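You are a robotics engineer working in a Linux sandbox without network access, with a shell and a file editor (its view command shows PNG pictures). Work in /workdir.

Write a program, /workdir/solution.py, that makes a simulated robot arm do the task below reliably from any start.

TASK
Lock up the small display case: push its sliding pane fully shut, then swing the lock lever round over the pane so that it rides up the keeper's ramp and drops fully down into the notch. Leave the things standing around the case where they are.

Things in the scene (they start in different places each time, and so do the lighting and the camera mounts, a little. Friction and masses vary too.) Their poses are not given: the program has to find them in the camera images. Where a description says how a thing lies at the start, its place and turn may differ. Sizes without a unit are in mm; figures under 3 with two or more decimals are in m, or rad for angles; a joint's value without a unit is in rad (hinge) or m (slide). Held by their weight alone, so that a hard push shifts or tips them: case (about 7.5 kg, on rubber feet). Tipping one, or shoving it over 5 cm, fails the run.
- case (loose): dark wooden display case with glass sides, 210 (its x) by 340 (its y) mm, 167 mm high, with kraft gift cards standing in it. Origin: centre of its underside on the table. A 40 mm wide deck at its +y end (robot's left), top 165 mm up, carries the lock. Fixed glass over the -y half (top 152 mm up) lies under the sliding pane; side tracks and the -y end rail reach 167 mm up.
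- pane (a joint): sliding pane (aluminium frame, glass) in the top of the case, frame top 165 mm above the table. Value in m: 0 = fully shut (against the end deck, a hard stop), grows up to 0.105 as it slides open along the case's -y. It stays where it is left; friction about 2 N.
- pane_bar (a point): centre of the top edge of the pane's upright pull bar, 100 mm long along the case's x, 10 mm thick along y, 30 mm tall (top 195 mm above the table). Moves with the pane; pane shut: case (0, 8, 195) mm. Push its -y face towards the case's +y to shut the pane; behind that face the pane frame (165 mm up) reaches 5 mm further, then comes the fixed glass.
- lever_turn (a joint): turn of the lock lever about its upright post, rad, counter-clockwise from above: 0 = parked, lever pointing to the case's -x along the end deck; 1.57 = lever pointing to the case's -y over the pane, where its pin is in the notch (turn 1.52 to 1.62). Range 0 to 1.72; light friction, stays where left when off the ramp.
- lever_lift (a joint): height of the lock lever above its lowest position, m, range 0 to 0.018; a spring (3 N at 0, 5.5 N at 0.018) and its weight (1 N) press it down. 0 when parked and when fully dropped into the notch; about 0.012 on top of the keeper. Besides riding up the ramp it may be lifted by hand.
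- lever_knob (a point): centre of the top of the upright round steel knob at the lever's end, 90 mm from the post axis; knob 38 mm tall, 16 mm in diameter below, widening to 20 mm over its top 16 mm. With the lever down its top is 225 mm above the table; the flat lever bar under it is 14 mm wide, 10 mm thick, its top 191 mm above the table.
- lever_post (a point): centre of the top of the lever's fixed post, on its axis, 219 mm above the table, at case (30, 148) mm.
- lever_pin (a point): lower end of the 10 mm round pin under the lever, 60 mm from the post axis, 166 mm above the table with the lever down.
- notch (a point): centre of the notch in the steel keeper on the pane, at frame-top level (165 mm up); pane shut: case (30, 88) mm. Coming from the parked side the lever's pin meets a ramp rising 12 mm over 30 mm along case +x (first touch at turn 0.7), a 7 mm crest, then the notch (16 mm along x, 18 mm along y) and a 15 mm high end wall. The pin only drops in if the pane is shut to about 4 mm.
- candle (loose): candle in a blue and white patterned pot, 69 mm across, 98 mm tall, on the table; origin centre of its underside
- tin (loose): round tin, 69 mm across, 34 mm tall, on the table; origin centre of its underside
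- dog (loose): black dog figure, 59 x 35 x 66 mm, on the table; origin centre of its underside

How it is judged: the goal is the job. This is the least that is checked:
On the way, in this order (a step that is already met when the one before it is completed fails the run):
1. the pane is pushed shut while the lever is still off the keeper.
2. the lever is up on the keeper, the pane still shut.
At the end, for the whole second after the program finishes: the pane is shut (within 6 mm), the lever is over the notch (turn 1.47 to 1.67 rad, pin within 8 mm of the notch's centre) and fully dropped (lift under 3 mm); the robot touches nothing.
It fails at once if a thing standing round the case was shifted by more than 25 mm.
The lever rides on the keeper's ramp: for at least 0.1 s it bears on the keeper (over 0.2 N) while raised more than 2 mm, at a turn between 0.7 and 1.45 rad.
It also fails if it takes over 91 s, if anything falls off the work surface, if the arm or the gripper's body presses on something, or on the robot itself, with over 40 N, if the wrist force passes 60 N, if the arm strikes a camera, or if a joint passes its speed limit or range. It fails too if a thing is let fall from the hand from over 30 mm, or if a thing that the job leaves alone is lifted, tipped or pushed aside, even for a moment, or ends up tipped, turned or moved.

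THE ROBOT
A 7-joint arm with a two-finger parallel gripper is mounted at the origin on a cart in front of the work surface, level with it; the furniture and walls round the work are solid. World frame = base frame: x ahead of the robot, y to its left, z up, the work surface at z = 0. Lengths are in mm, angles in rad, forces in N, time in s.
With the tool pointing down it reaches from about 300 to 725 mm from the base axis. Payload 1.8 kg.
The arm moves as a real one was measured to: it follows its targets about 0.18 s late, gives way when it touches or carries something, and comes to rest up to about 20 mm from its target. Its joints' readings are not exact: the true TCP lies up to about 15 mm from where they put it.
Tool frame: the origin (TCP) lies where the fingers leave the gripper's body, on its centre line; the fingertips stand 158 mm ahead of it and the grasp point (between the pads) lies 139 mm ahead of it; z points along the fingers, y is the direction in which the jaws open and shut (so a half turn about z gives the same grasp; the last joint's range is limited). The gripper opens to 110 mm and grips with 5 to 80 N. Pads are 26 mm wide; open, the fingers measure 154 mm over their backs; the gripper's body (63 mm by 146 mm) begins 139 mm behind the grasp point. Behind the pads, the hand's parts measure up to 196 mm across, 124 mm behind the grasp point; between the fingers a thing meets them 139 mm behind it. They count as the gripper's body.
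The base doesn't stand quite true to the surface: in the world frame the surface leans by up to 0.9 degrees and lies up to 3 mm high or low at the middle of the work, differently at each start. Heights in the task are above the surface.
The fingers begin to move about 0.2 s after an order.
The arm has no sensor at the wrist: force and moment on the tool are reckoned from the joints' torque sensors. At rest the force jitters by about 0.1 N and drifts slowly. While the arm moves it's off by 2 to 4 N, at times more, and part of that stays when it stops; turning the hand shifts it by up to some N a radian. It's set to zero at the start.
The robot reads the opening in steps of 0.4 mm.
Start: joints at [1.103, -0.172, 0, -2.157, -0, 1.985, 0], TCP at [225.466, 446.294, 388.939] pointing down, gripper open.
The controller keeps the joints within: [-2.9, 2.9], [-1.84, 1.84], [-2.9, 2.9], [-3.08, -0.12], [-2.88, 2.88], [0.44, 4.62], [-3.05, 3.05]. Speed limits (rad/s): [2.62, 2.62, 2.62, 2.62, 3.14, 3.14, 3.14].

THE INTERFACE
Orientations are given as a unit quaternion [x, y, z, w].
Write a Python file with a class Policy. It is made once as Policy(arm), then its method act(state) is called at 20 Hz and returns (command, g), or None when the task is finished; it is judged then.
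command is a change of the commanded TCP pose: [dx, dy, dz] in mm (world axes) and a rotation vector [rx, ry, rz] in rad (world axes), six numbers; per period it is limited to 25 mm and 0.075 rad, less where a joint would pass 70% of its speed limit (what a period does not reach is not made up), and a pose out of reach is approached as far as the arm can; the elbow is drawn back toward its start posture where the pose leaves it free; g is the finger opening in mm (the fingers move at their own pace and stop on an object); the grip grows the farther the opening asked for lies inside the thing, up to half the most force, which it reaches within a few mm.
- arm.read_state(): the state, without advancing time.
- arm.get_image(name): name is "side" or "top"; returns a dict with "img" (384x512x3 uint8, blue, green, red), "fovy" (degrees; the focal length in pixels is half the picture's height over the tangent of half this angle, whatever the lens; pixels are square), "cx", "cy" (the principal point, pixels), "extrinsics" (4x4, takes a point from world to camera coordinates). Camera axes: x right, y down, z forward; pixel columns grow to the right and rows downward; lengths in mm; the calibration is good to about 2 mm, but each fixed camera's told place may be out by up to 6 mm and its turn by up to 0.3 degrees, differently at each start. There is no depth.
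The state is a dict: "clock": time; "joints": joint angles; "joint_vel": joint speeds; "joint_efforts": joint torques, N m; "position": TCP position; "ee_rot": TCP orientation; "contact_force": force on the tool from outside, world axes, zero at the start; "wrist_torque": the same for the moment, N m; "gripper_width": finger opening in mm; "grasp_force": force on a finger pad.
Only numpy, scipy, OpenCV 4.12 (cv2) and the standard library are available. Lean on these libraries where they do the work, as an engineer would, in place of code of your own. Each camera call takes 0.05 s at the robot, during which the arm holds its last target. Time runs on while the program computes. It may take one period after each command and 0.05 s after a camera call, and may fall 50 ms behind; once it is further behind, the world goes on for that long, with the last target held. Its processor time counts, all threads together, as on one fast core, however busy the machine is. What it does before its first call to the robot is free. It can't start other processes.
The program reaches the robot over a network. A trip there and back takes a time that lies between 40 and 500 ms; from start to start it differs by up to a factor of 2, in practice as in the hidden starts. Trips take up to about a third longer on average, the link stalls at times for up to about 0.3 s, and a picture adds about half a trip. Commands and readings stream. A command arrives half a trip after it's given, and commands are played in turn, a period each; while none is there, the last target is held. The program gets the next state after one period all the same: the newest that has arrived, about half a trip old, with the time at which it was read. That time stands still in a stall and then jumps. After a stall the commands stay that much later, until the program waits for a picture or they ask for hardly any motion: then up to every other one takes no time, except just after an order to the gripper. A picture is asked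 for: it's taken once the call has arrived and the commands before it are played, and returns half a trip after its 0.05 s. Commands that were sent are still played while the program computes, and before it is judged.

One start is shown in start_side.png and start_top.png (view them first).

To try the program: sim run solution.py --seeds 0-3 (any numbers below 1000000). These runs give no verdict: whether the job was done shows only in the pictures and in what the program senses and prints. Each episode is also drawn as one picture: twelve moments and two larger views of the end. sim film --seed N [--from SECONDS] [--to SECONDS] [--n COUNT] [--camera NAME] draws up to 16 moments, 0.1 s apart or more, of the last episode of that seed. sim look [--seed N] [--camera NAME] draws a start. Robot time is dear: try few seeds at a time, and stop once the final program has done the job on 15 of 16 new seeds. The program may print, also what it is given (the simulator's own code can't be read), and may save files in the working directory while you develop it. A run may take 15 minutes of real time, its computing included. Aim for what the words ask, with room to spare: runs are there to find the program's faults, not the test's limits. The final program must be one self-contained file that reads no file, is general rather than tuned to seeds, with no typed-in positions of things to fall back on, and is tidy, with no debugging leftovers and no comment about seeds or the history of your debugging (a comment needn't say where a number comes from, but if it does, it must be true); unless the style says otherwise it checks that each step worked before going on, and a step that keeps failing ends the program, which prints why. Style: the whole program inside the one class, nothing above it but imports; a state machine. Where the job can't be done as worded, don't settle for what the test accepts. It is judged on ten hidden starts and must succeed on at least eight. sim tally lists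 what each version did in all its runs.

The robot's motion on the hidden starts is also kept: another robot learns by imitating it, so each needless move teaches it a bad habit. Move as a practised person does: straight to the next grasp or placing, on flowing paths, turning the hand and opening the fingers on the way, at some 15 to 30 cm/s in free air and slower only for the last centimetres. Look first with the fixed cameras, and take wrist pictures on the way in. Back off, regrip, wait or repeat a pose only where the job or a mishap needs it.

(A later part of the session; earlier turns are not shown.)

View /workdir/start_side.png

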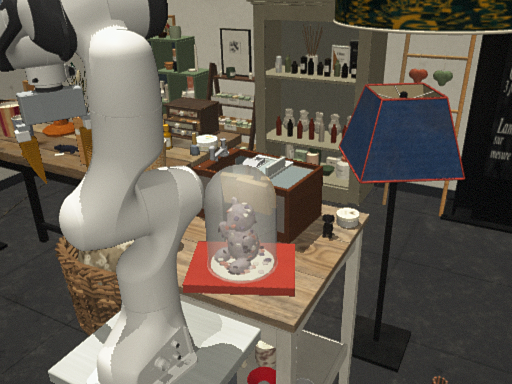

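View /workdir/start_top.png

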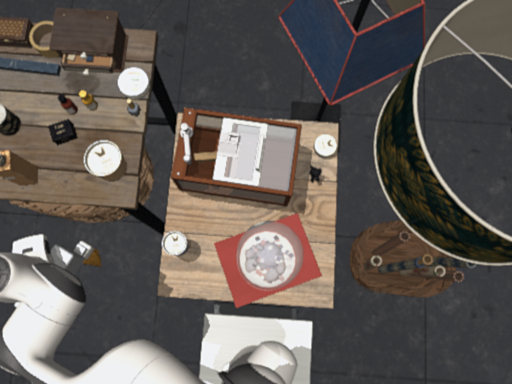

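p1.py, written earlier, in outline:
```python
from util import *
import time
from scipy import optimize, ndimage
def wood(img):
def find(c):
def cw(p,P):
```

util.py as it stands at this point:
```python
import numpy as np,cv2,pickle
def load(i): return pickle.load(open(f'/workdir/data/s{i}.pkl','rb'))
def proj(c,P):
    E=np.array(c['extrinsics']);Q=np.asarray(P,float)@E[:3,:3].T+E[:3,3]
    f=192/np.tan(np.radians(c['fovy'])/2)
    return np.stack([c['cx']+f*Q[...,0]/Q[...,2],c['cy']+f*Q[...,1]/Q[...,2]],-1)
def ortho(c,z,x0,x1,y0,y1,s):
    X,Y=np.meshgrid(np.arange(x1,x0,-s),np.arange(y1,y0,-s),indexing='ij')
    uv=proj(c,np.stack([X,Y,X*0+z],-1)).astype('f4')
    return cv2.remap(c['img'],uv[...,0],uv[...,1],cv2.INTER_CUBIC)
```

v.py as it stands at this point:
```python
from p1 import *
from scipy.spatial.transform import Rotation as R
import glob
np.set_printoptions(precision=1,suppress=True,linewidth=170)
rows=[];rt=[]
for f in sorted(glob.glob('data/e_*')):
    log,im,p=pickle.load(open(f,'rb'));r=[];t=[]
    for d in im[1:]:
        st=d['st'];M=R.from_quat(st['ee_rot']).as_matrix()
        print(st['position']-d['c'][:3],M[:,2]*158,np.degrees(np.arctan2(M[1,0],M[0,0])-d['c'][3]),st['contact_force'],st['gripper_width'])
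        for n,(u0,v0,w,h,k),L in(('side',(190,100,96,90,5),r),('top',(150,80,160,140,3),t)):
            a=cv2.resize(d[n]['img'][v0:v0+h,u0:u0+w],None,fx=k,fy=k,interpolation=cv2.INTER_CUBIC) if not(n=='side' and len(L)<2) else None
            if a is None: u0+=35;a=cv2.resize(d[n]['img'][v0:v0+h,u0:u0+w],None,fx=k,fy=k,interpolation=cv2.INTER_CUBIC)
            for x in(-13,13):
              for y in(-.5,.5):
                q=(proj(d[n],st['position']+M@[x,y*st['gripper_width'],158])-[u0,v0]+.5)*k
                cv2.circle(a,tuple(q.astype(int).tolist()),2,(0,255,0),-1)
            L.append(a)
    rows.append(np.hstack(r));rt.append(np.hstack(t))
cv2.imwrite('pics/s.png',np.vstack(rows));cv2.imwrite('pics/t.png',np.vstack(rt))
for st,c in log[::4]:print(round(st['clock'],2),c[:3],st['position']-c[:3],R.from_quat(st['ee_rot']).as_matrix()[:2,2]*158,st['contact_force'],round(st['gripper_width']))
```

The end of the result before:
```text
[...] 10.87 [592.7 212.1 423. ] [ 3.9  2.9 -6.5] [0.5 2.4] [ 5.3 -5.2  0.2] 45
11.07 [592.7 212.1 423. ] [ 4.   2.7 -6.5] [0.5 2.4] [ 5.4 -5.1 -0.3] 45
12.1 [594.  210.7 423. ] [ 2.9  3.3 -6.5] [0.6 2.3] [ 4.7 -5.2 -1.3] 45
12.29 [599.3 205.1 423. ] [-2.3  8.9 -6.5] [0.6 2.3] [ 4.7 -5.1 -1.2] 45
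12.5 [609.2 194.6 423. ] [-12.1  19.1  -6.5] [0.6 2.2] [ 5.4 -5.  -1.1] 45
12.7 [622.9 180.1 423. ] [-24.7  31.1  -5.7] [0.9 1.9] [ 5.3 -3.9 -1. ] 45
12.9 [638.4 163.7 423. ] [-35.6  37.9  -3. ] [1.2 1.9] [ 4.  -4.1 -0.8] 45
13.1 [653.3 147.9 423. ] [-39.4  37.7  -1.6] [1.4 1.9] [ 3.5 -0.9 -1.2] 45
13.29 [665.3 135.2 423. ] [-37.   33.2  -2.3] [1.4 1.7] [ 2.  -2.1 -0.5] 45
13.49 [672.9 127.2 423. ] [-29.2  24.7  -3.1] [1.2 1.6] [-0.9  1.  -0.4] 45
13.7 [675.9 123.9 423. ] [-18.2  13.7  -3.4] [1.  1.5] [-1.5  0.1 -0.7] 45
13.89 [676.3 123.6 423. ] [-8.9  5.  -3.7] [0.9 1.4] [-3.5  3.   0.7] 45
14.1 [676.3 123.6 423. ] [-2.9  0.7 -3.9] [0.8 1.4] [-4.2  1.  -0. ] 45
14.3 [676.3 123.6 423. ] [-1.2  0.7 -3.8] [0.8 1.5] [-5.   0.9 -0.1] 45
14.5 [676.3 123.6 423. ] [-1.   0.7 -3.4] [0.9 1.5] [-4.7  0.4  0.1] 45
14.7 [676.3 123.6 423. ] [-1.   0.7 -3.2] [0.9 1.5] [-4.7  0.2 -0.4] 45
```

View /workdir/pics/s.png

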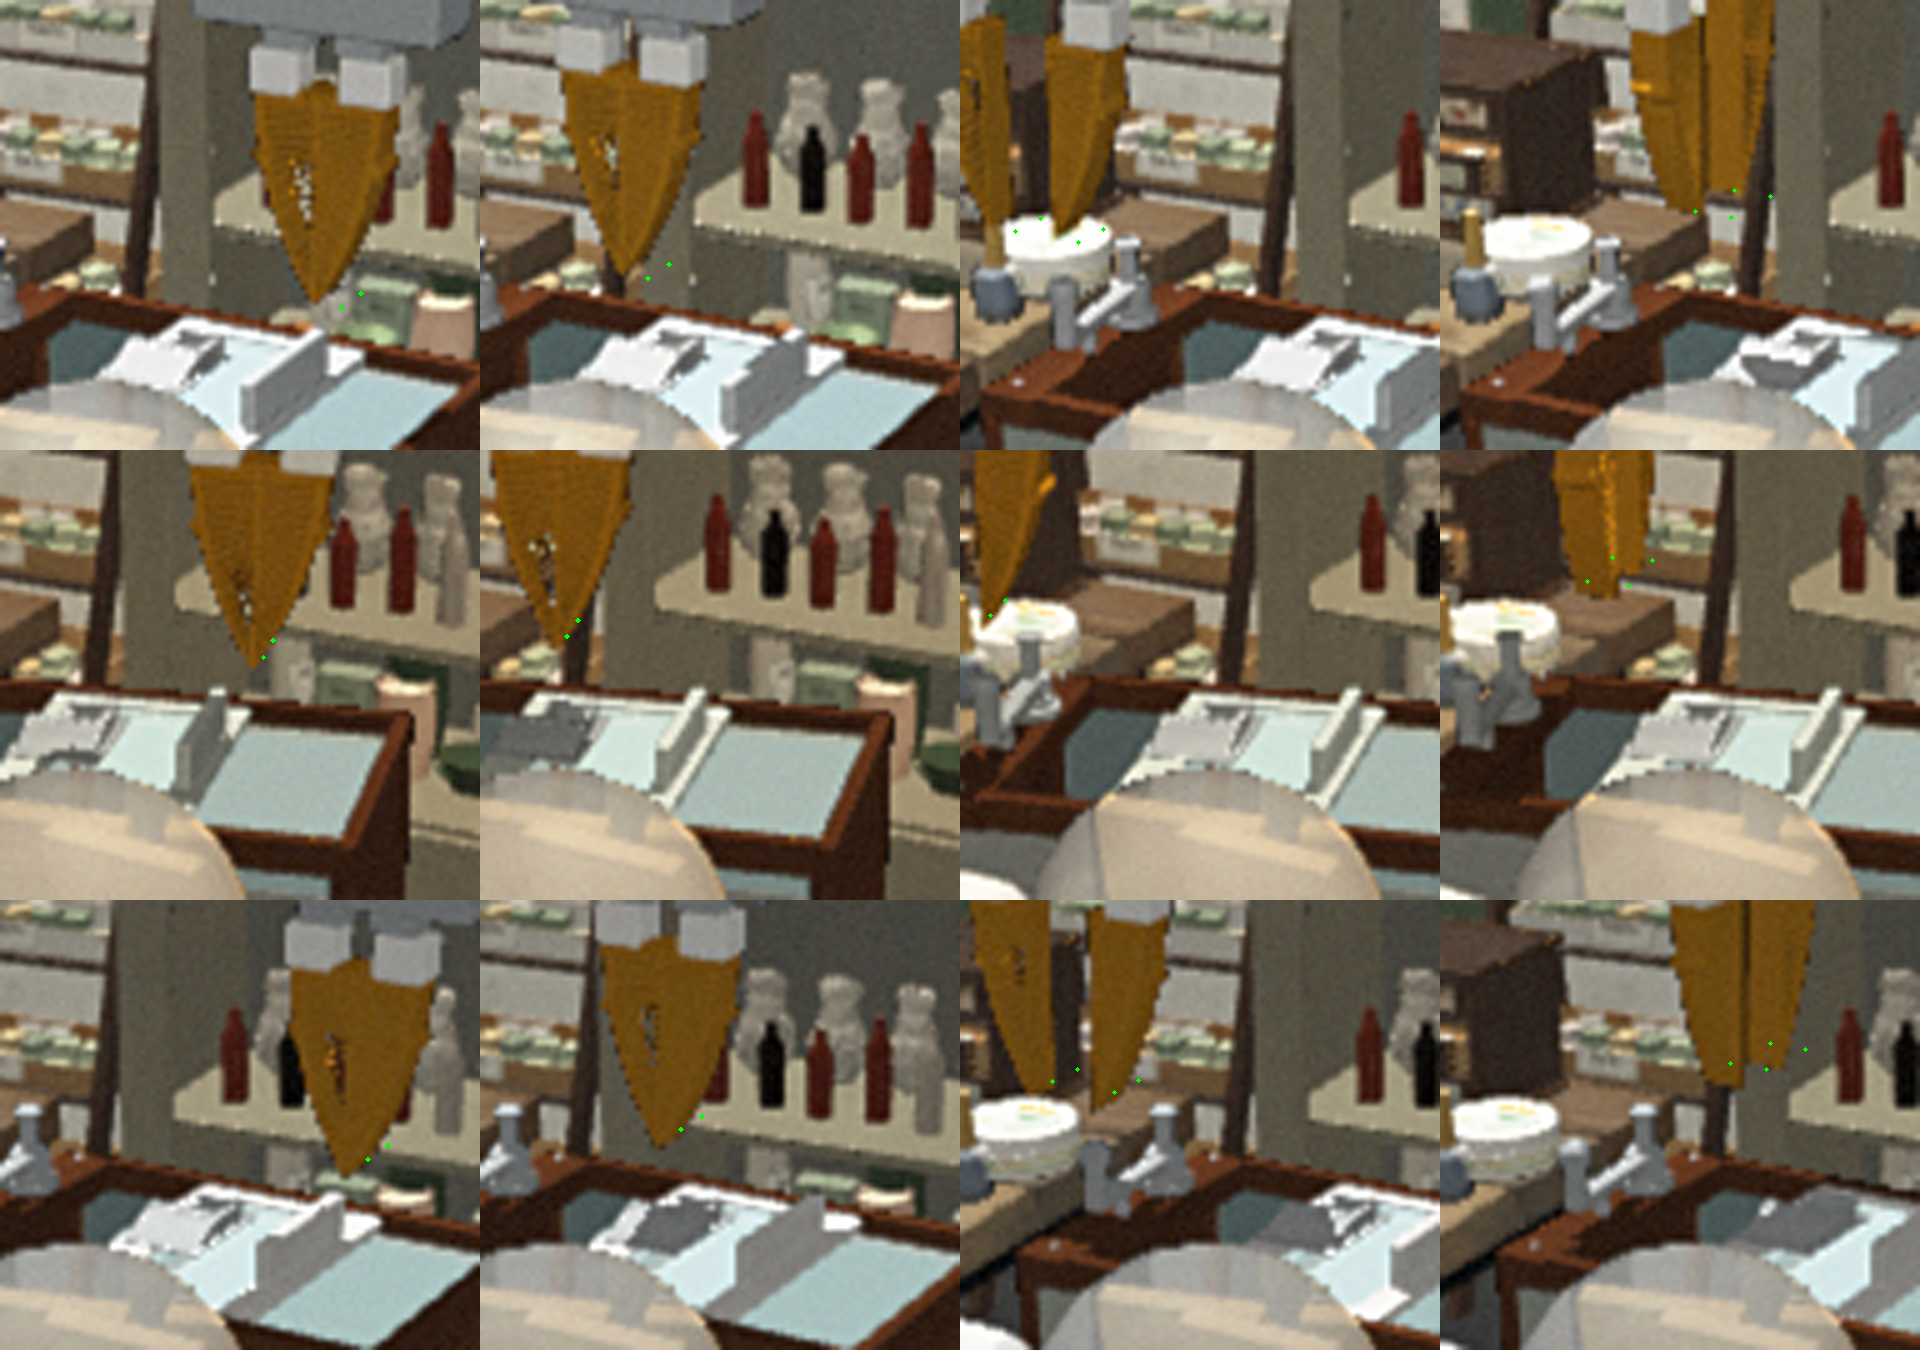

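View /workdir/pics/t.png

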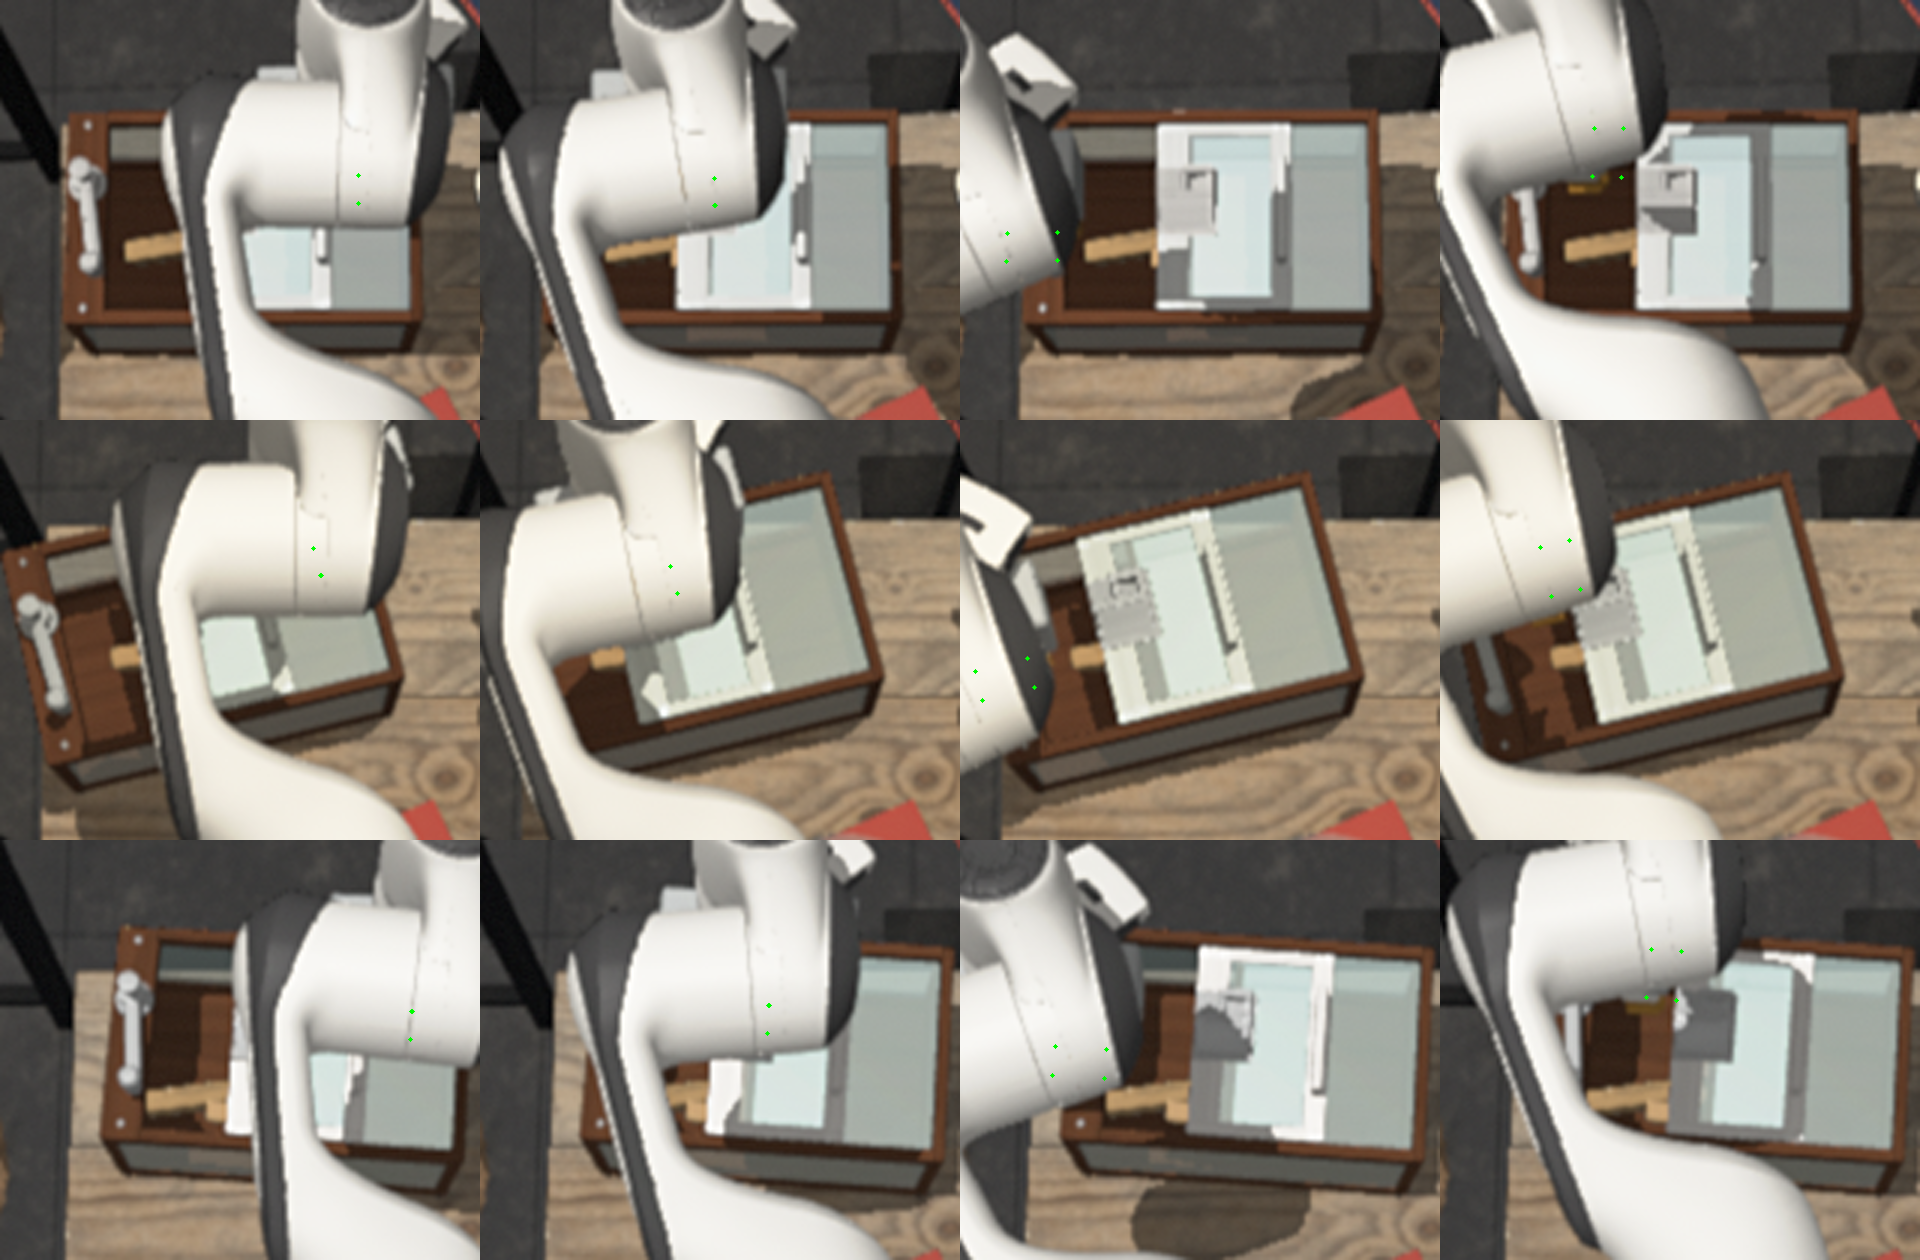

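```bash
cd /workdir; cat > ff.py <<'E'
from p1 import *
from scipy.spatial.transform import Rotation as R
import glob
np.set_printoptions(precision=2,suppress=True,linewidth=170)
D=[d for f in sorted(glob.glob('data/e_*')) for d in pickle.load(open(f,'rb'))[1][1:]]
def orange(img):
    h,s,v=cv2.split(cv2.cvtColor(img,cv2.COLOR_BGR2HSV));return ((h>=14)&(h<=24)&(s>165)&(v>50))
K=4;C=[]
for d in D:
    st=d['st'];M=R.from_quat(st['ee_rot']).as_matrix();t=st['position']+M[:,2]*158
    o=np.round(proj(d['side'],t)).astype(int)-[30,35]
    a=cv2.resize(d['side']['img'][o[1]:o[1]+50,o[0]:o[0]+60],None,fx=K,fy=K,interpolation=cv2.INTER_LINEAR)
    m=orange(a).astype('u1');pts=np.vstack([c[:,0] for c in cv2.findContours(m,cv2.RETR_EXTERNAL,cv2.CHAIN_APPROX_NONE)[0] if cv2.contourArea(c)>800])
    pts=pts[pts[:,1]>pts[:,1].max()-75][::2]
    C.append((d['side'],M,t,st['gripper_width'],o,a,pts))
def hulls(c,m,sh):
    cam,M,t,g,o,a,pts=c;H=[]
    for s in(-1,1):
        P=np.array([[x*w,s*(g/2+y),z] for x in(-1,1) for w,th,z in((m[0],m[1],0),(m[2],m[3],-75)) for y in(m[4],th)])
        H.append(cv2.convexHull(((proj(cam,t+P@M.T)+sh-o+.5)*K-.5).astype('f4')))
    return H
def res(v):
    r=[]
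    for i,c in enumerate(C):
        H=hulls(c,v,v[5+2*i:7+2*i]);r+=[max(cv2.pointPolygonTest(h,(float(p[0]),float(p[1])),True) for h in H) for p in c[-1]]
    return np.array(r)
r=optimize.least_squares(lambda v:res(v-100),np.r_[11,1,13,33,0,[-6,0]*4,[-3,2]*4,[-5,3]*4]+100,diff_step=3e-4,loss='soft_l1');v=r.x-100
print(v[:5],v[5:].reshape(3,8),np.abs(r.fun).mean())
o=[]
for i,c in enumerate(C):
    a=c[5].copy();cv2.polylines(a,[h.round().astype(int) for h in hulls(c,v,v[5+2*i:7+2*i])],True,(0,255,0));a[c[6][:,1],c[6][:,0]]=(255,0,0);o.append(a)
cv2.imwrite('pics/s.png',cv2.resize(np.vstack([np.hstack(o[i:i+4]) for i in(0,4,8)]),None,fx=1.5,fy=1.5))
E
python3 ff.py
```

View /workdir/pics/s.png

```text
[12.71  2.38  8.94 39.93 -0.15] [[-5.67 -1.73 -5.42 -1.33 -5.13 -1.   -4.97 -0.77]
 [-2.02  1.66 -1.96  2.22 -1.7   2.34 -2.02  2.43]
 [-4.52  2.86 -4.42  3.21 -4.25  3.27 -4.19  3.55]] 1.1001310963425737
```

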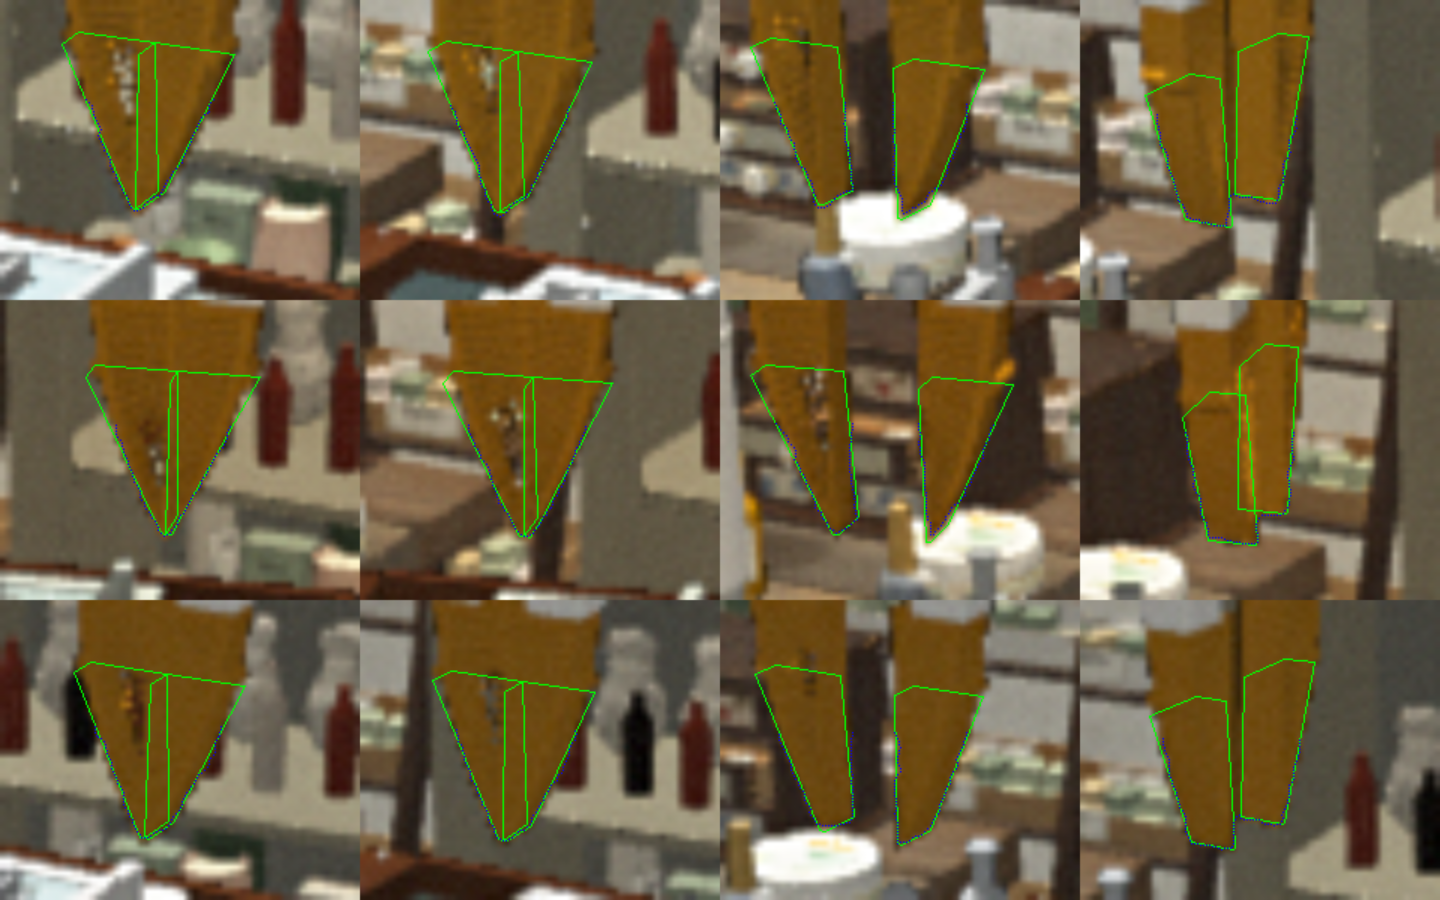

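```bash
cd /workdir; cat > solution.py <<'E'
from collections import deque

import cv2
import numpy as np
from scipy import ndimage, optimize
from scipy.spatial.transform import Rotation


class Policy:
    """Shuts the display case's pane, then swings the lock lever up the ramp into the notch.

    Nothing is gripped: the half-open fingers straddle first the pull bar, then the knob, and
    push with the flat of one pad, so the lever stays free to rise and to drop.

    A pose is (x, y, z, yaw) of the point midway between the fingertips, hand pointing down,
    in the case's frame unless said otherwise. Lengths are in mm.
    """

    # Robot
    PERIOD = 0.05
    FINGER_LENGTH = 158.0
    JAW_GAP = 44.0
    RELEASE_GAP = 70.0
    TRAVEL_SPEED = 270.0
    HOP_SPEED = 180.0
    WORK_SPEED = 85.0
    FEEL_SPEED = 25.0
    STOP_FORCE = 5.0
    GUARD_FORCE = 28.0
    MAX_FAILURES = 3

    # Case, in its own frame
    DECK_Y = 130.0
    BAR_FACE_Y = 3.0
    POST = np.array([30.0, 148.0])
    LEVER_LENGTH = 90.0
    KNOB_RADIUS = 10.0
    WALL_TURN = 1.62

    # Fingertip heights
    PUSH_Z = 180.0
    SWING_Z = 200.0
    SIGHT_Z = 230.0
    CLEAR_Z = 250.0

    def __init__(self, arm):
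        self.arm = arm
        self.step = self._survey
        self.failures = {}
        self.gap = 110.0
        self.case = None                # x, y, yaw in the world
        self.pane = None                # how far the pane is open
        self.turn = None                # turn of the lever
        self.side_shift = None          # side camera's error at the case, pixels
        self.sight_line = None          # direction in which the side camera cannot measure
        self.offset = np.zeros(3)       # true fingertips less the arm's reading of them
        self.trim = np.zeros(3)         # added to the commands against sag and joint friction
        self.path = deque()             # poses to come, in the frame of the arm's readings
        self.trail = deque(maxlen=24)   # recent (expected fingertips, trim)
        self.target = None
        self.commanded = None
        self.free_force = None
        self.pushes = deque(maxlen=20)

    def act(self, state):
        self._sense(state)
        if self.target is None:
            self.target = np.append(self.tips, np.arctan2(self.hand[1, 0], self.hand[0, 0]))
            self.commanded = self.target.copy()
        self.step = self.step()
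        if self.step is None:
            return None
        return self._follow_path(), self.gap

    # ---- States: each returns the state for the next period, or None to finish ----

    def _survey(self):
        if not self._find_case(self._look("top")):
            return self._retry("the case was not found in the top picture", lambda: self._survey)
        return self._start_reach()

    def _start_reach(self):
        self.gap = self.JAW_GAP
        above_bar = np.array([0, self.BAR_FACE_Y + 5 - self.pane, self.SIGHT_Z, 0])
        midway = (self._pose_of(self.target) + above_bar) / 2
        midway[2] = self.CLEAR_Z + 5
        self._plan([(midway, self.TRAVEL_SPEED), (above_bar, self.TRAVEL_SPEED)],
                   blend=0.6, settle=0.25)
        return self._reach

    def _reach(self):
        if self.path:
            return self._reach
        if not self._sight_fingers(self._look("side")):
            return self._retry("the fingers were not found above the case", lambda: self._reach)
        return self._start_push()

    def _start_push(self):
        bar_y = self.BAR_FACE_Y + 5 - self.pane
        shut_y = self.BAR_FACE_Y + self.JAW_GAP / 2
        self._plan([((0, bar_y, 212, 0), self.WORK_SPEED),
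                    ((0, bar_y, self.PUSH_Z, 0), self.WORK_SPEED),
                    ((0, shut_y - 5, self.PUSH_Z, 0), self.WORK_SPEED),
                    ((0, shut_y + 28, self.PUSH_Z, 0), self.FEEL_SPEED)], settle=0.8)
        self._zero_force()
        return self._push_pane

    def _push_pane(self):
        short_by = self.BAR_FACE_Y + self.width / 2 - self._here()[1]
        if self._feels_stop((0, 1, 0), abs(short_by) < 16):
            self._correct_by_touch(short_by)
            self.pane = 0.0
            return self._start_swing()
        if self._overloaded() or not self.path:
            return self._retry("the pane did not reach its stop", self._start_withdraw)
        return self._push_pane

    def _start_swing(self):
        here = self._here()
        knob = self._on_lever(self.turn, self.LEVER_LENGTH, self.CLEAR_Z)
        legs = [((here[0], here[1] - 3, here[2] + 4, 0), self.WORK_SPEED),
                ((here[0], here[1] - 3, 215, 0), self.HOP_SPEED),
                ((*(here[:2] + knob[:2]) / 2, self.CLEAR_Z, self.turn / 2), self.HOP_SPEED),
                ((*knob, self.turn), self.HOP_SPEED),
                ((*knob[:2], self.SWING_Z, self.turn), self.WORK_SPEED)]
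        legs += [(self._pushing_pose(turn), self.WORK_SPEED)
                 for turn in np.linspace(self.turn, 1.5, 16)]
        legs += [(self._pushing_pose(self.WALL_TURN), self.FEEL_SPEED),
                 (self._pushing_pose(self.WALL_TURN) + (30, 0, 0, 0), self.FEEL_SPEED)]
        self._plan(legs, settle=0.8)
        self.pushes.clear()
        return self._swing_lever

    def _swing_lever(self):
        here = self._here()
        short_by = self._pushing_pose(self.WALL_TURN)[0] - here[0]
        if self._feels_stop((1, 0, 0), abs(short_by) < 20):
            return self._start_withdraw()
        if self._overloaded() or not self.path:
            return self._retry("the lever did not reach the end wall", self._start_withdraw)
        return self._swing_lever

    def _start_withdraw(self):
        self.gap = self.RELEASE_GAP
        x, y, z = self._here()
        yaw = self._pose_of(self.target)[3]
        self._plan([((x - 6, y, z, yaw), self.WORK_SPEED),
                    ((x - 6, y, self.CLEAR_Z + 25, yaw), self.HOP_SPEED)], settle=0.15)
        return self._withdraw

    def _withdraw(self):
        if self.path:
            return self._withdraw
        self._look("side")
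        self._look("top")
        return None

    def _retry(self, reason, start_over):
        self.failures[reason] = self.failures.get(reason, 0) + 1
        if self.failures[reason] >= self.MAX_FAILURES:
            print(f"Giving up: {reason}.")
            return None
        print(f"Trying again: {reason}.")
        return start_over()

    # ---- Geometry ----

    @staticmethod
    def _turned(vectors, yaw):
        c, s = np.cos(yaw), np.sin(yaw)
        return np.asarray(vectors, float) @ np.array([[c, s, 0], [-s, c, 0], [0, 0, 1]])

    def _to_world(self, points, case=None):
        x, y, yaw = self.case if case is None else case
        return self._turned(points, yaw) + (x, y, 0)

    def _pose_of(self, reading):
        x, y, yaw = self.case
        return np.append(self._turned(reading[:3] + self.offset - (x, y, 0), -yaw), reading[3] - yaw)

    def _reading_of(self, pose):
        return np.append(self._to_world(pose[:3]) - self.offset, pose[3] + self.case[2])

    def _here(self):
        return self._pose_of(np.append(self.tips, 0))[:3]

    def _on_lever(self, turn, radius, z):
        return np.append(self.POST - radius * np.array([np.cos(turn), np.sin(turn)]), z)

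    def _pushing_pose(self, turn):
        """Pose that puts the rear pad against the knob, rising and sinking with the lever.

        The hand stops turning short of the notch, as turning upsets the force reading.
        """
        yaw = min(turn, 1.4)
        lift = np.interp(turn, (0.6, 1.3, 1.48, self.WALL_TURN), (0, 13, 13, 3))
        knob = self._on_lever(turn, self.LEVER_LENGTH, self.SWING_Z + lift)
        return np.append(knob + self._turned((0, self.KNOB_RADIUS - self.JAW_GAP / 2, 0), yaw), yaw)

    # ---- Motion ----

    def _plan(self, legs, blend=0.35, settle=0.0):
        """Lays a path through (pose, speed) legs, corners and speed changes blended."""
        poses = np.array([self.target] + [self._reading_of(pose) for pose, _ in legs])
        moves = np.diff(poses, axis=0)
        durations = np.maximum(np.linalg.norm(moves[:, :3], axis=1) / [v for _, v in legs],
                               np.abs(moves[:, 3]) / 1.2)
        times = np.append(0, np.cumsum(durations))
        ticks = np.arange(-blend / 2, times[-1] + blend / 2 + settle, self.PERIOD) + self.PERIOD
        samples = np.stack([np.interp(ticks, times, column) for column in poses.T], axis=1)
        window = np.hanning(2 * int(blend / self.PERIOD / 2 + 0.25) + 3)
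        self.path = deque(ndimage.convolve1d(samples, window / window.sum(), axis=0, mode="nearest"))

    def _follow_path(self):
        if self.path:
            self.target = self.path.popleft()
        self._update_trim()
        move = self.target + np.append(self.trim, 0) - self.commanded
        move /= max(1.0, np.linalg.norm(move[:3]) / 20, abs(move[3]) / 0.07)
        self.commanded = self.commanded + move
        return np.array([*move[:3], 0, 0, move[3]])

    def _update_trim(self):
        """Cancels the error across the path, which can be told without knowing the link's delay."""
        last = self.trail[-1][0] if self.trail else self.target[:3]
        self.trail.append((last + 0.35 * (self.target[:3] - last), self.trim))
        if len(self.trail) < 2:
            return
        points, trims = map(np.array, zip(*self.trail))
        spans = np.diff(points, axis=0)
        lengths = np.linalg.norm(spans, axis=1) + 1e-6
        shares = np.clip(np.sum((self.tips - points[:-1]) * spans, axis=1) / lengths ** 2, 0, 1)
        errors = points[:-1] + shares[:, None] * spans - self.tips
        i = np.argmin(np.linalg.norm(errors, axis=1))
        along = spans[i] / lengths[i]
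        change = errors[i] + trims[i] - self.trim
        gain = 0.1 * min(1.0, lengths[-1] / 3)
        self.trim = np.clip(self.trim + gain * (change - along * (change @ along)), -15, 15)

    # ---- Touch ----

    def _sense(self, state):
        self.hand = Rotation.from_quat(state["ee_rot"]).as_matrix()
        self.tips = np.asarray(state["position"]) + self.FINGER_LENGTH * self.hand[:, 2]
        self.force = np.asarray(state["contact_force"], float)
        self.width = state["gripper_width"]
        self.clock = state["clock"]

    def _zero_force(self):
        self.free_force = self.force
        self.pushes.clear()

    def _overloaded(self):
        return np.linalg.norm(self.force - self.free_force) > self.GUARD_FORCE

    def _feels_stop(self, direction, expected):
        """True once the push has grown while the fingers have all but stopped."""
        direction = self._turned(direction, self.case[2])
        if not expected:
            self.pushes.clear()
        elif not self.pushes or self.clock > self.pushes[-1][0]:
            self.pushes.append((self.clock, self.tips @ direction, -self.force @ direction))
        if len(self.pushes) < 5:
            return False
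        clock, travel, push = np.array(self.pushes).T
        speed = (travel[-1] - travel[-4]) / (clock[-1] - clock[-4])
        return speed < self.FEEL_SPEED / 2 and push[-2:].min() - push.min() > self.STOP_FORCE

    def _correct_by_touch(self, short_by):
        """Spreads the error felt at the pane's stop over the offset, mostly along the sight line."""
        direction = self._turned((0, 1, 0), self.case[2])
        doubt = 7.0 ** 2 * np.outer(self.sight_line, self.sight_line) + 1.5 ** 2 * np.eye(3)
        gain = doubt @ direction / (direction @ doubt @ direction + 1.0)
        self.offset = self.offset + gain * short_by

    # ---- Vision ----

    def _look(self, camera):
        view = dict(self.arm.get_image(camera))
        self._sense(self.arm.read_state())
        blue, green, red = cv2.split(view["img"].astype(np.float32))
        view["pale"] = blue + 2 * (green - red)     # low on the case's wood, high on glass and metal
        view["wood"] = np.clip((red - 1.3 * green) / 20, 0, 1) * (green > 1.1 * blue)
        view["focal"] = len(blue) / 2 / np.tan(np.radians(view["fovy"]) / 2)
        view["extrinsics"] = np.asarray(view["extrinsics"])
        return view

    @staticmethod
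    def _project(view, points):
        seen = points @ view["extrinsics"][:3, :3].T + view["extrinsics"][:3, 3]
        return view["focal"] * seen[..., :2] / seen[..., 2:] + (view["cx"], view["cy"])

    @staticmethod
    def _sample(image, pixels):
        return ndimage.map_coordinates(image, [pixels[..., 1], pixels[..., 0]], order=1)

    def _edges(self, camera, pane):
        """Edges of the wood that a camera sees, each running with the wood on its right."""
        front = self.DECK_Y - pane
        rail_z = 152 if camera == "top" else 167
        edges = [((-93, front - 5, 167), (-93, -150, 167)),     # near track, inside
                 ((-85, -158, rail_z), (55, -158, rail_z)),     # end rail, inside
                 ((93, front - 125, 165), (93, front - 5, 165)),  # far track, inside
                 ((105, 120, 167), (105, -160, 167)),           # far track, outside
                 ((88, front, 165), (-88, front, 165))]         # front of the pane
        if camera == "top":
            edges += [((95, -170, 167), (-95, -170, 167)),      # end rail, outside
                      ((-95, 170, 165), (95, 170, 165))]        # deck, outside
        return np.array(edges, float)

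    def _contrast(self, view, edges, shifts=np.zeros(2)):
        """How clearly world edges show in a picture (up to 1), for each shift in pixels."""
        ends = self._project(view, edges)
        spans = ends[:, 1] - ends[:, 0]
        left = spans[:, ::-1] * (1, -1) / np.linalg.norm(spans, axis=1, keepdims=True)
        pixels = np.linspace(ends[:, 0], ends[:, 1], 24) + shifts[..., None, None, :]
        rise = (self._sample(view["pale"], pixels + 0.8 * left)
                - self._sample(view["pale"], pixels - 0.8 * left))
        return np.tanh(rise / 200).mean(axis=(-2, -1))

    @staticmethod
    def _climb(score, start, steps):
        simplex = np.vstack([start, start + np.diag(steps)])
        best = optimize.minimize(lambda v: -score(v), start, method="Nelder-Mead",
                                 options=dict(initial_simplex=simplex, xatol=0.05, maxfev=150))
        return best.x, -best.fun

    def _match_rim(self, view):
        """Rough (x, y, yaw) of the case: its wooden rim matched over the reach of the arm."""
        cell, half = 5, 42
        x, y = np.mgrid[150:1000:cell, -500:600:cell]
        wood = self._sample(view["wood"], self._project(view, np.dstack([x, y, 0 * x + 166])))
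        grid = np.mgrid[-half:half + 1, -half:half + 1, :1][..., 0].transpose(1, 2, 0) * cell
        matches = []
        for yaw in np.arange(-0.75, 0.76, 0.05):
            u, v, _ = self._turned(grid, -yaw).transpose(2, 0, 1)
            inside = (abs(u) < 105) & (abs(v) < 170)
            opening = (abs(u) < 93) & (v > -158) & (v < self.DECK_Y)
            glass_border = opening & (v < 20) & ((abs(u) > 80) | (v < -145))
            surround = ~inside & (u > -105) & (u < 117) & (abs(v) < 182)
            template = np.float32((inside & ~opening) - 0.5 * (glass_border | surround))
            _, score, _, (j, i) = cv2.minMaxLoc(cv2.matchTemplate(wood, template, cv2.TM_CCORR))
            matches.append((score, x[i + half, 0], y[0, j + half], yaw))
        return np.array(max(matches)[1:])

    def _find_case(self, view):
        def fit(v):
            return self._contrast(view, self._to_world(self._edges("top", v[3]), v[:3]))

        def lever_paleness(turn):
            line = [self._on_lever(turn + side / radius, radius, z) for side in (-4, 0, 4)
                    for radius, z in ((40, 191), (50, 191), (60, 191), (86, 225), (94, 225))]
            return self._sample(view["pale"], self._project(view, self._to_world(line))).mean()

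        rough = self._match_rim(view)
        start = max((np.append(rough, pane) for pane in range(0, 112, 3)), key=fit)
        best, self.score = self._climb(fit, start, (3, 3, 0.02, 3))
        if self.score < 0.25:
            return False
        self.case, self.pane = best[:3], best[3]
        self.turn = max(np.arange(0, 0.7, 0.015), key=lever_paleness)
        return True

    def _match_fingers(self, view):
        """Pixels by which the orange fingers lie off their reading, and the match (up to 1)."""
        zoom, reach = 4, 12
        wedge = np.array([(x, self.width / 2 + y, z) for x in (-12, 12)
                          for y, z in ((0, 0), (2.4, 0), (0, -60), (31, -60))])
        fingers = [self._project(view, self.tips + (wedge * (1, side, 1)) @ self.hand.T)
                   for side in (-1, 1)]
        size = np.array([44, 24])
        centre = self._project(view, self.tips) - (0, 3)
        template = np.zeros(size[::-1] * zoom, np.float32)
        for finger in fingers:
            corners = np.int32(np.round(((finger - centre + size / 2) * zoom - 0.5) * 16))
            cv2.fillConvexPoly(template, cv2.convexHull(corners), 1.0, shift=4)
        patch = cv2.getRectSubPix(view["img"], (size + 2 * reach).tolist(), centre.tolist())
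        patch = cv2.cvtColor(cv2.resize(patch, None, fx=zoom, fy=zoom), cv2.COLOR_BGR2HSV)
        orange = np.float32(cv2.inRange(patch, (14, 165, 45), (24, 255, 255)) > 0)
        _, score, _, where = cv2.minMaxLoc(cv2.matchTemplate(orange, template, cv2.TM_CCOEFF_NORMED))
        return np.array(where) / zoom - reach, score

    def _sight_fingers(self, view):
        """Measures the fingers against the case in one picture, so the camera's error cancels."""
        edges = self._to_world(self._edges("side", self.pane))
        shifts = np.mgrid[-9:10, -9:10].reshape(2, -1).T.astype(float)
        start = shifts[np.argmax(self._contrast(view, edges, shifts))]
        case_shift, contrast = self._climb(lambda s: self._contrast(view, edges, s), start, (0.5, 0.5))
        finger_shift, match = self._match_fingers(view)
        self.score = (contrast, match, finger_shift)
        if contrast < 0.15 or match < 0.6:
            return False
        to_camera = view["extrinsics"][:3, :3]
        seen = to_camera @ self.tips + view["extrinsics"][:3, 3]
        self.side_shift = case_shift
        self.sight_line = seen / np.linalg.norm(seen) @ to_camera
        self.offset = np.append(finger_shift - case_shift, 0) * seen[2] / view["focal"] @ to_camera
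        return True
E
cat > off.py <<'E'
from util import *
from solution import Policy
import glob,time
np.set_printoptions(precision=2,suppress=True,linewidth=170)
class A:
    def __init__(s,d):s.d=d
    def get_image(s,n):return s.d[n]
    def read_state(s):return s.d['st']
def draw(p,v,cam,sh,box,k):
    u0,v0,w,h=box;a=cv2.resize(v['img'][v0:v0+h,u0:u0+w],None,fx=k,fy=k,interpolation=cv2.INTER_CUBIC)
    f=lambda P:np.round((p._project(v,p._to_world(P))+sh-[u0,v0]+.5)*k-.5).astype(int).tolist()
    for e in f(p._edges(cam,p.pane)):cv2.line(a,*e,(0,255,0))
    for q in f([p._on_lever(p.turn,90,225),[30,148,219],[-50,8-p.pane,195],[50,8-p.pane,195]]):cv2.circle(a,q,2,(0,0,255),-1)
    return a
if __name__=='__main__':
  o=[];S=[]
  for i in range(6):
    p=Policy(A(load(i)));t=time.process_time();v=p._look('top');p._find_case(v);print(p.case,p.pane,p.turn,p.score,time.process_time()-t)
    o.append(draw(p,v,'top',0,(155,85,155,125),4))
  for f in sorted(glob.glob('data/e_*')):
    im=pickle.load(open(f,'rb'))[1];p=Policy(A(im[0]));p._find_case(p._look('top'))
    for d in im[:0:-1]:
        p.arm=A(d);t=time.process_time();v=p._look('side');print(p._sight_fingers(v),p.score,p.side_shift,p.offset,time.process_time()-t)
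    S.append(draw(p,v,'side',p.side_shift,(180,100,155,110),4))
  cv2.imwrite('pics/t.png',np.vstack([np.hstack(o[:3]),np.hstack(o[3:]),np.hstack(S)]))
E
python3 off.py
```

View /workdir/pics/t.png

```text
[643.73  70.    -0.07] 76.30177497188701 0.09 0.5199530720710754 0.045222005000000065
[616.7  133.77   0.23] 68.5069451673543 0.09 0.49844756722450256 0.03934417099999998
[617.11  98.68  -0.02] 85.50846197900731 0.135 0.51161128282547 0.03433855600000002
[608.31  99.1    0.08] 83.51444517961835 0.24 0.5313763618469238 0.03772507800000002
[635.02 118.59  -0.01] 101.39013952469477 0.075 0.5394798517227173 0.035399049000000016
[622.02  80.18  -0.13] 74.20385057908625 0.255 0.5400992035865784 0.03324640600000017
True (np.float64(0.418270468711853), 0.926742672920227, array([-5., -1.])) [-1.51 -0.94] [-5.    9.33  0.46] 0.009755655999999835
True (np.float64(0.462524950504303), 0.9283409714698792, array([-5., -1.])) [-1.47 -1.  ] [-5.04  9.24  0.29] 0.009837126999999946
True (np.float64(0.44977226853370667), 0.9647102355957031, array([-5.25, -1.5 ])) [-1.43 -1.  ] [-4.85 10.17  1.67] 0.009833197999999932
True (np.float64(0.46455293893814087), 0.9656717777252197, array([-5.75, -1.5 ])) [-1.5 -1. ] [-5.26 10.87  1.64] 0.009199696999999896
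True (np.float64(0.4804670214653015), 0.9690247774124146, array([-2. ,  2.5])) [4.61 1.82] [-10.04  17.35  -1.57] 0.00802459600000005
True (np.float64(0.4824833273887634), 0.8864887356758118, array([-1.5,  2.5])) [4.64 1.82] [-9.05 15.53 -1.52] 0.00822647700000001
True (np.float64(0.45186251401901245), 0.9156179428100586, array([-2. ,  2.5])) [4.78 1.84] [-10.14  17.62  -1.49] 0.007789574999999882
True (np.float64(0.4861450791358948), 0.9241845011711121, array([-2.  ,  1.75])) [4.59 1.81] [-8.78 17.15  0.41] 0.008022886999999868
True (np.float64(0.43579965829849243), 0.924675464630127, array([-4.25,  3.5 ])) [-0.97  2.6 ] [-5.67  8.49 -2.22] 0.008485046000000107
True (np.float64(0.48097413778305054), 0.9450568556785583, array([-4.25,  3.25])) [-1.09  2.41] [-5.34  8.06 -2.03] 0.009317836999999995
True (np.float64(0.4718104600906372), 0.9650298953056335, array([-4.5,  3. ])) [-1.09  2.38] [-5.38  8.75 -1.4 ] 0.008692137000000155
True (np.float64(0.46237924695014954), 0.9641945958137512, array([-4.5 ,  2.75])) [-1.09  2.39] [-4.89  8.54 -0.66] 0.009315157999999935
```

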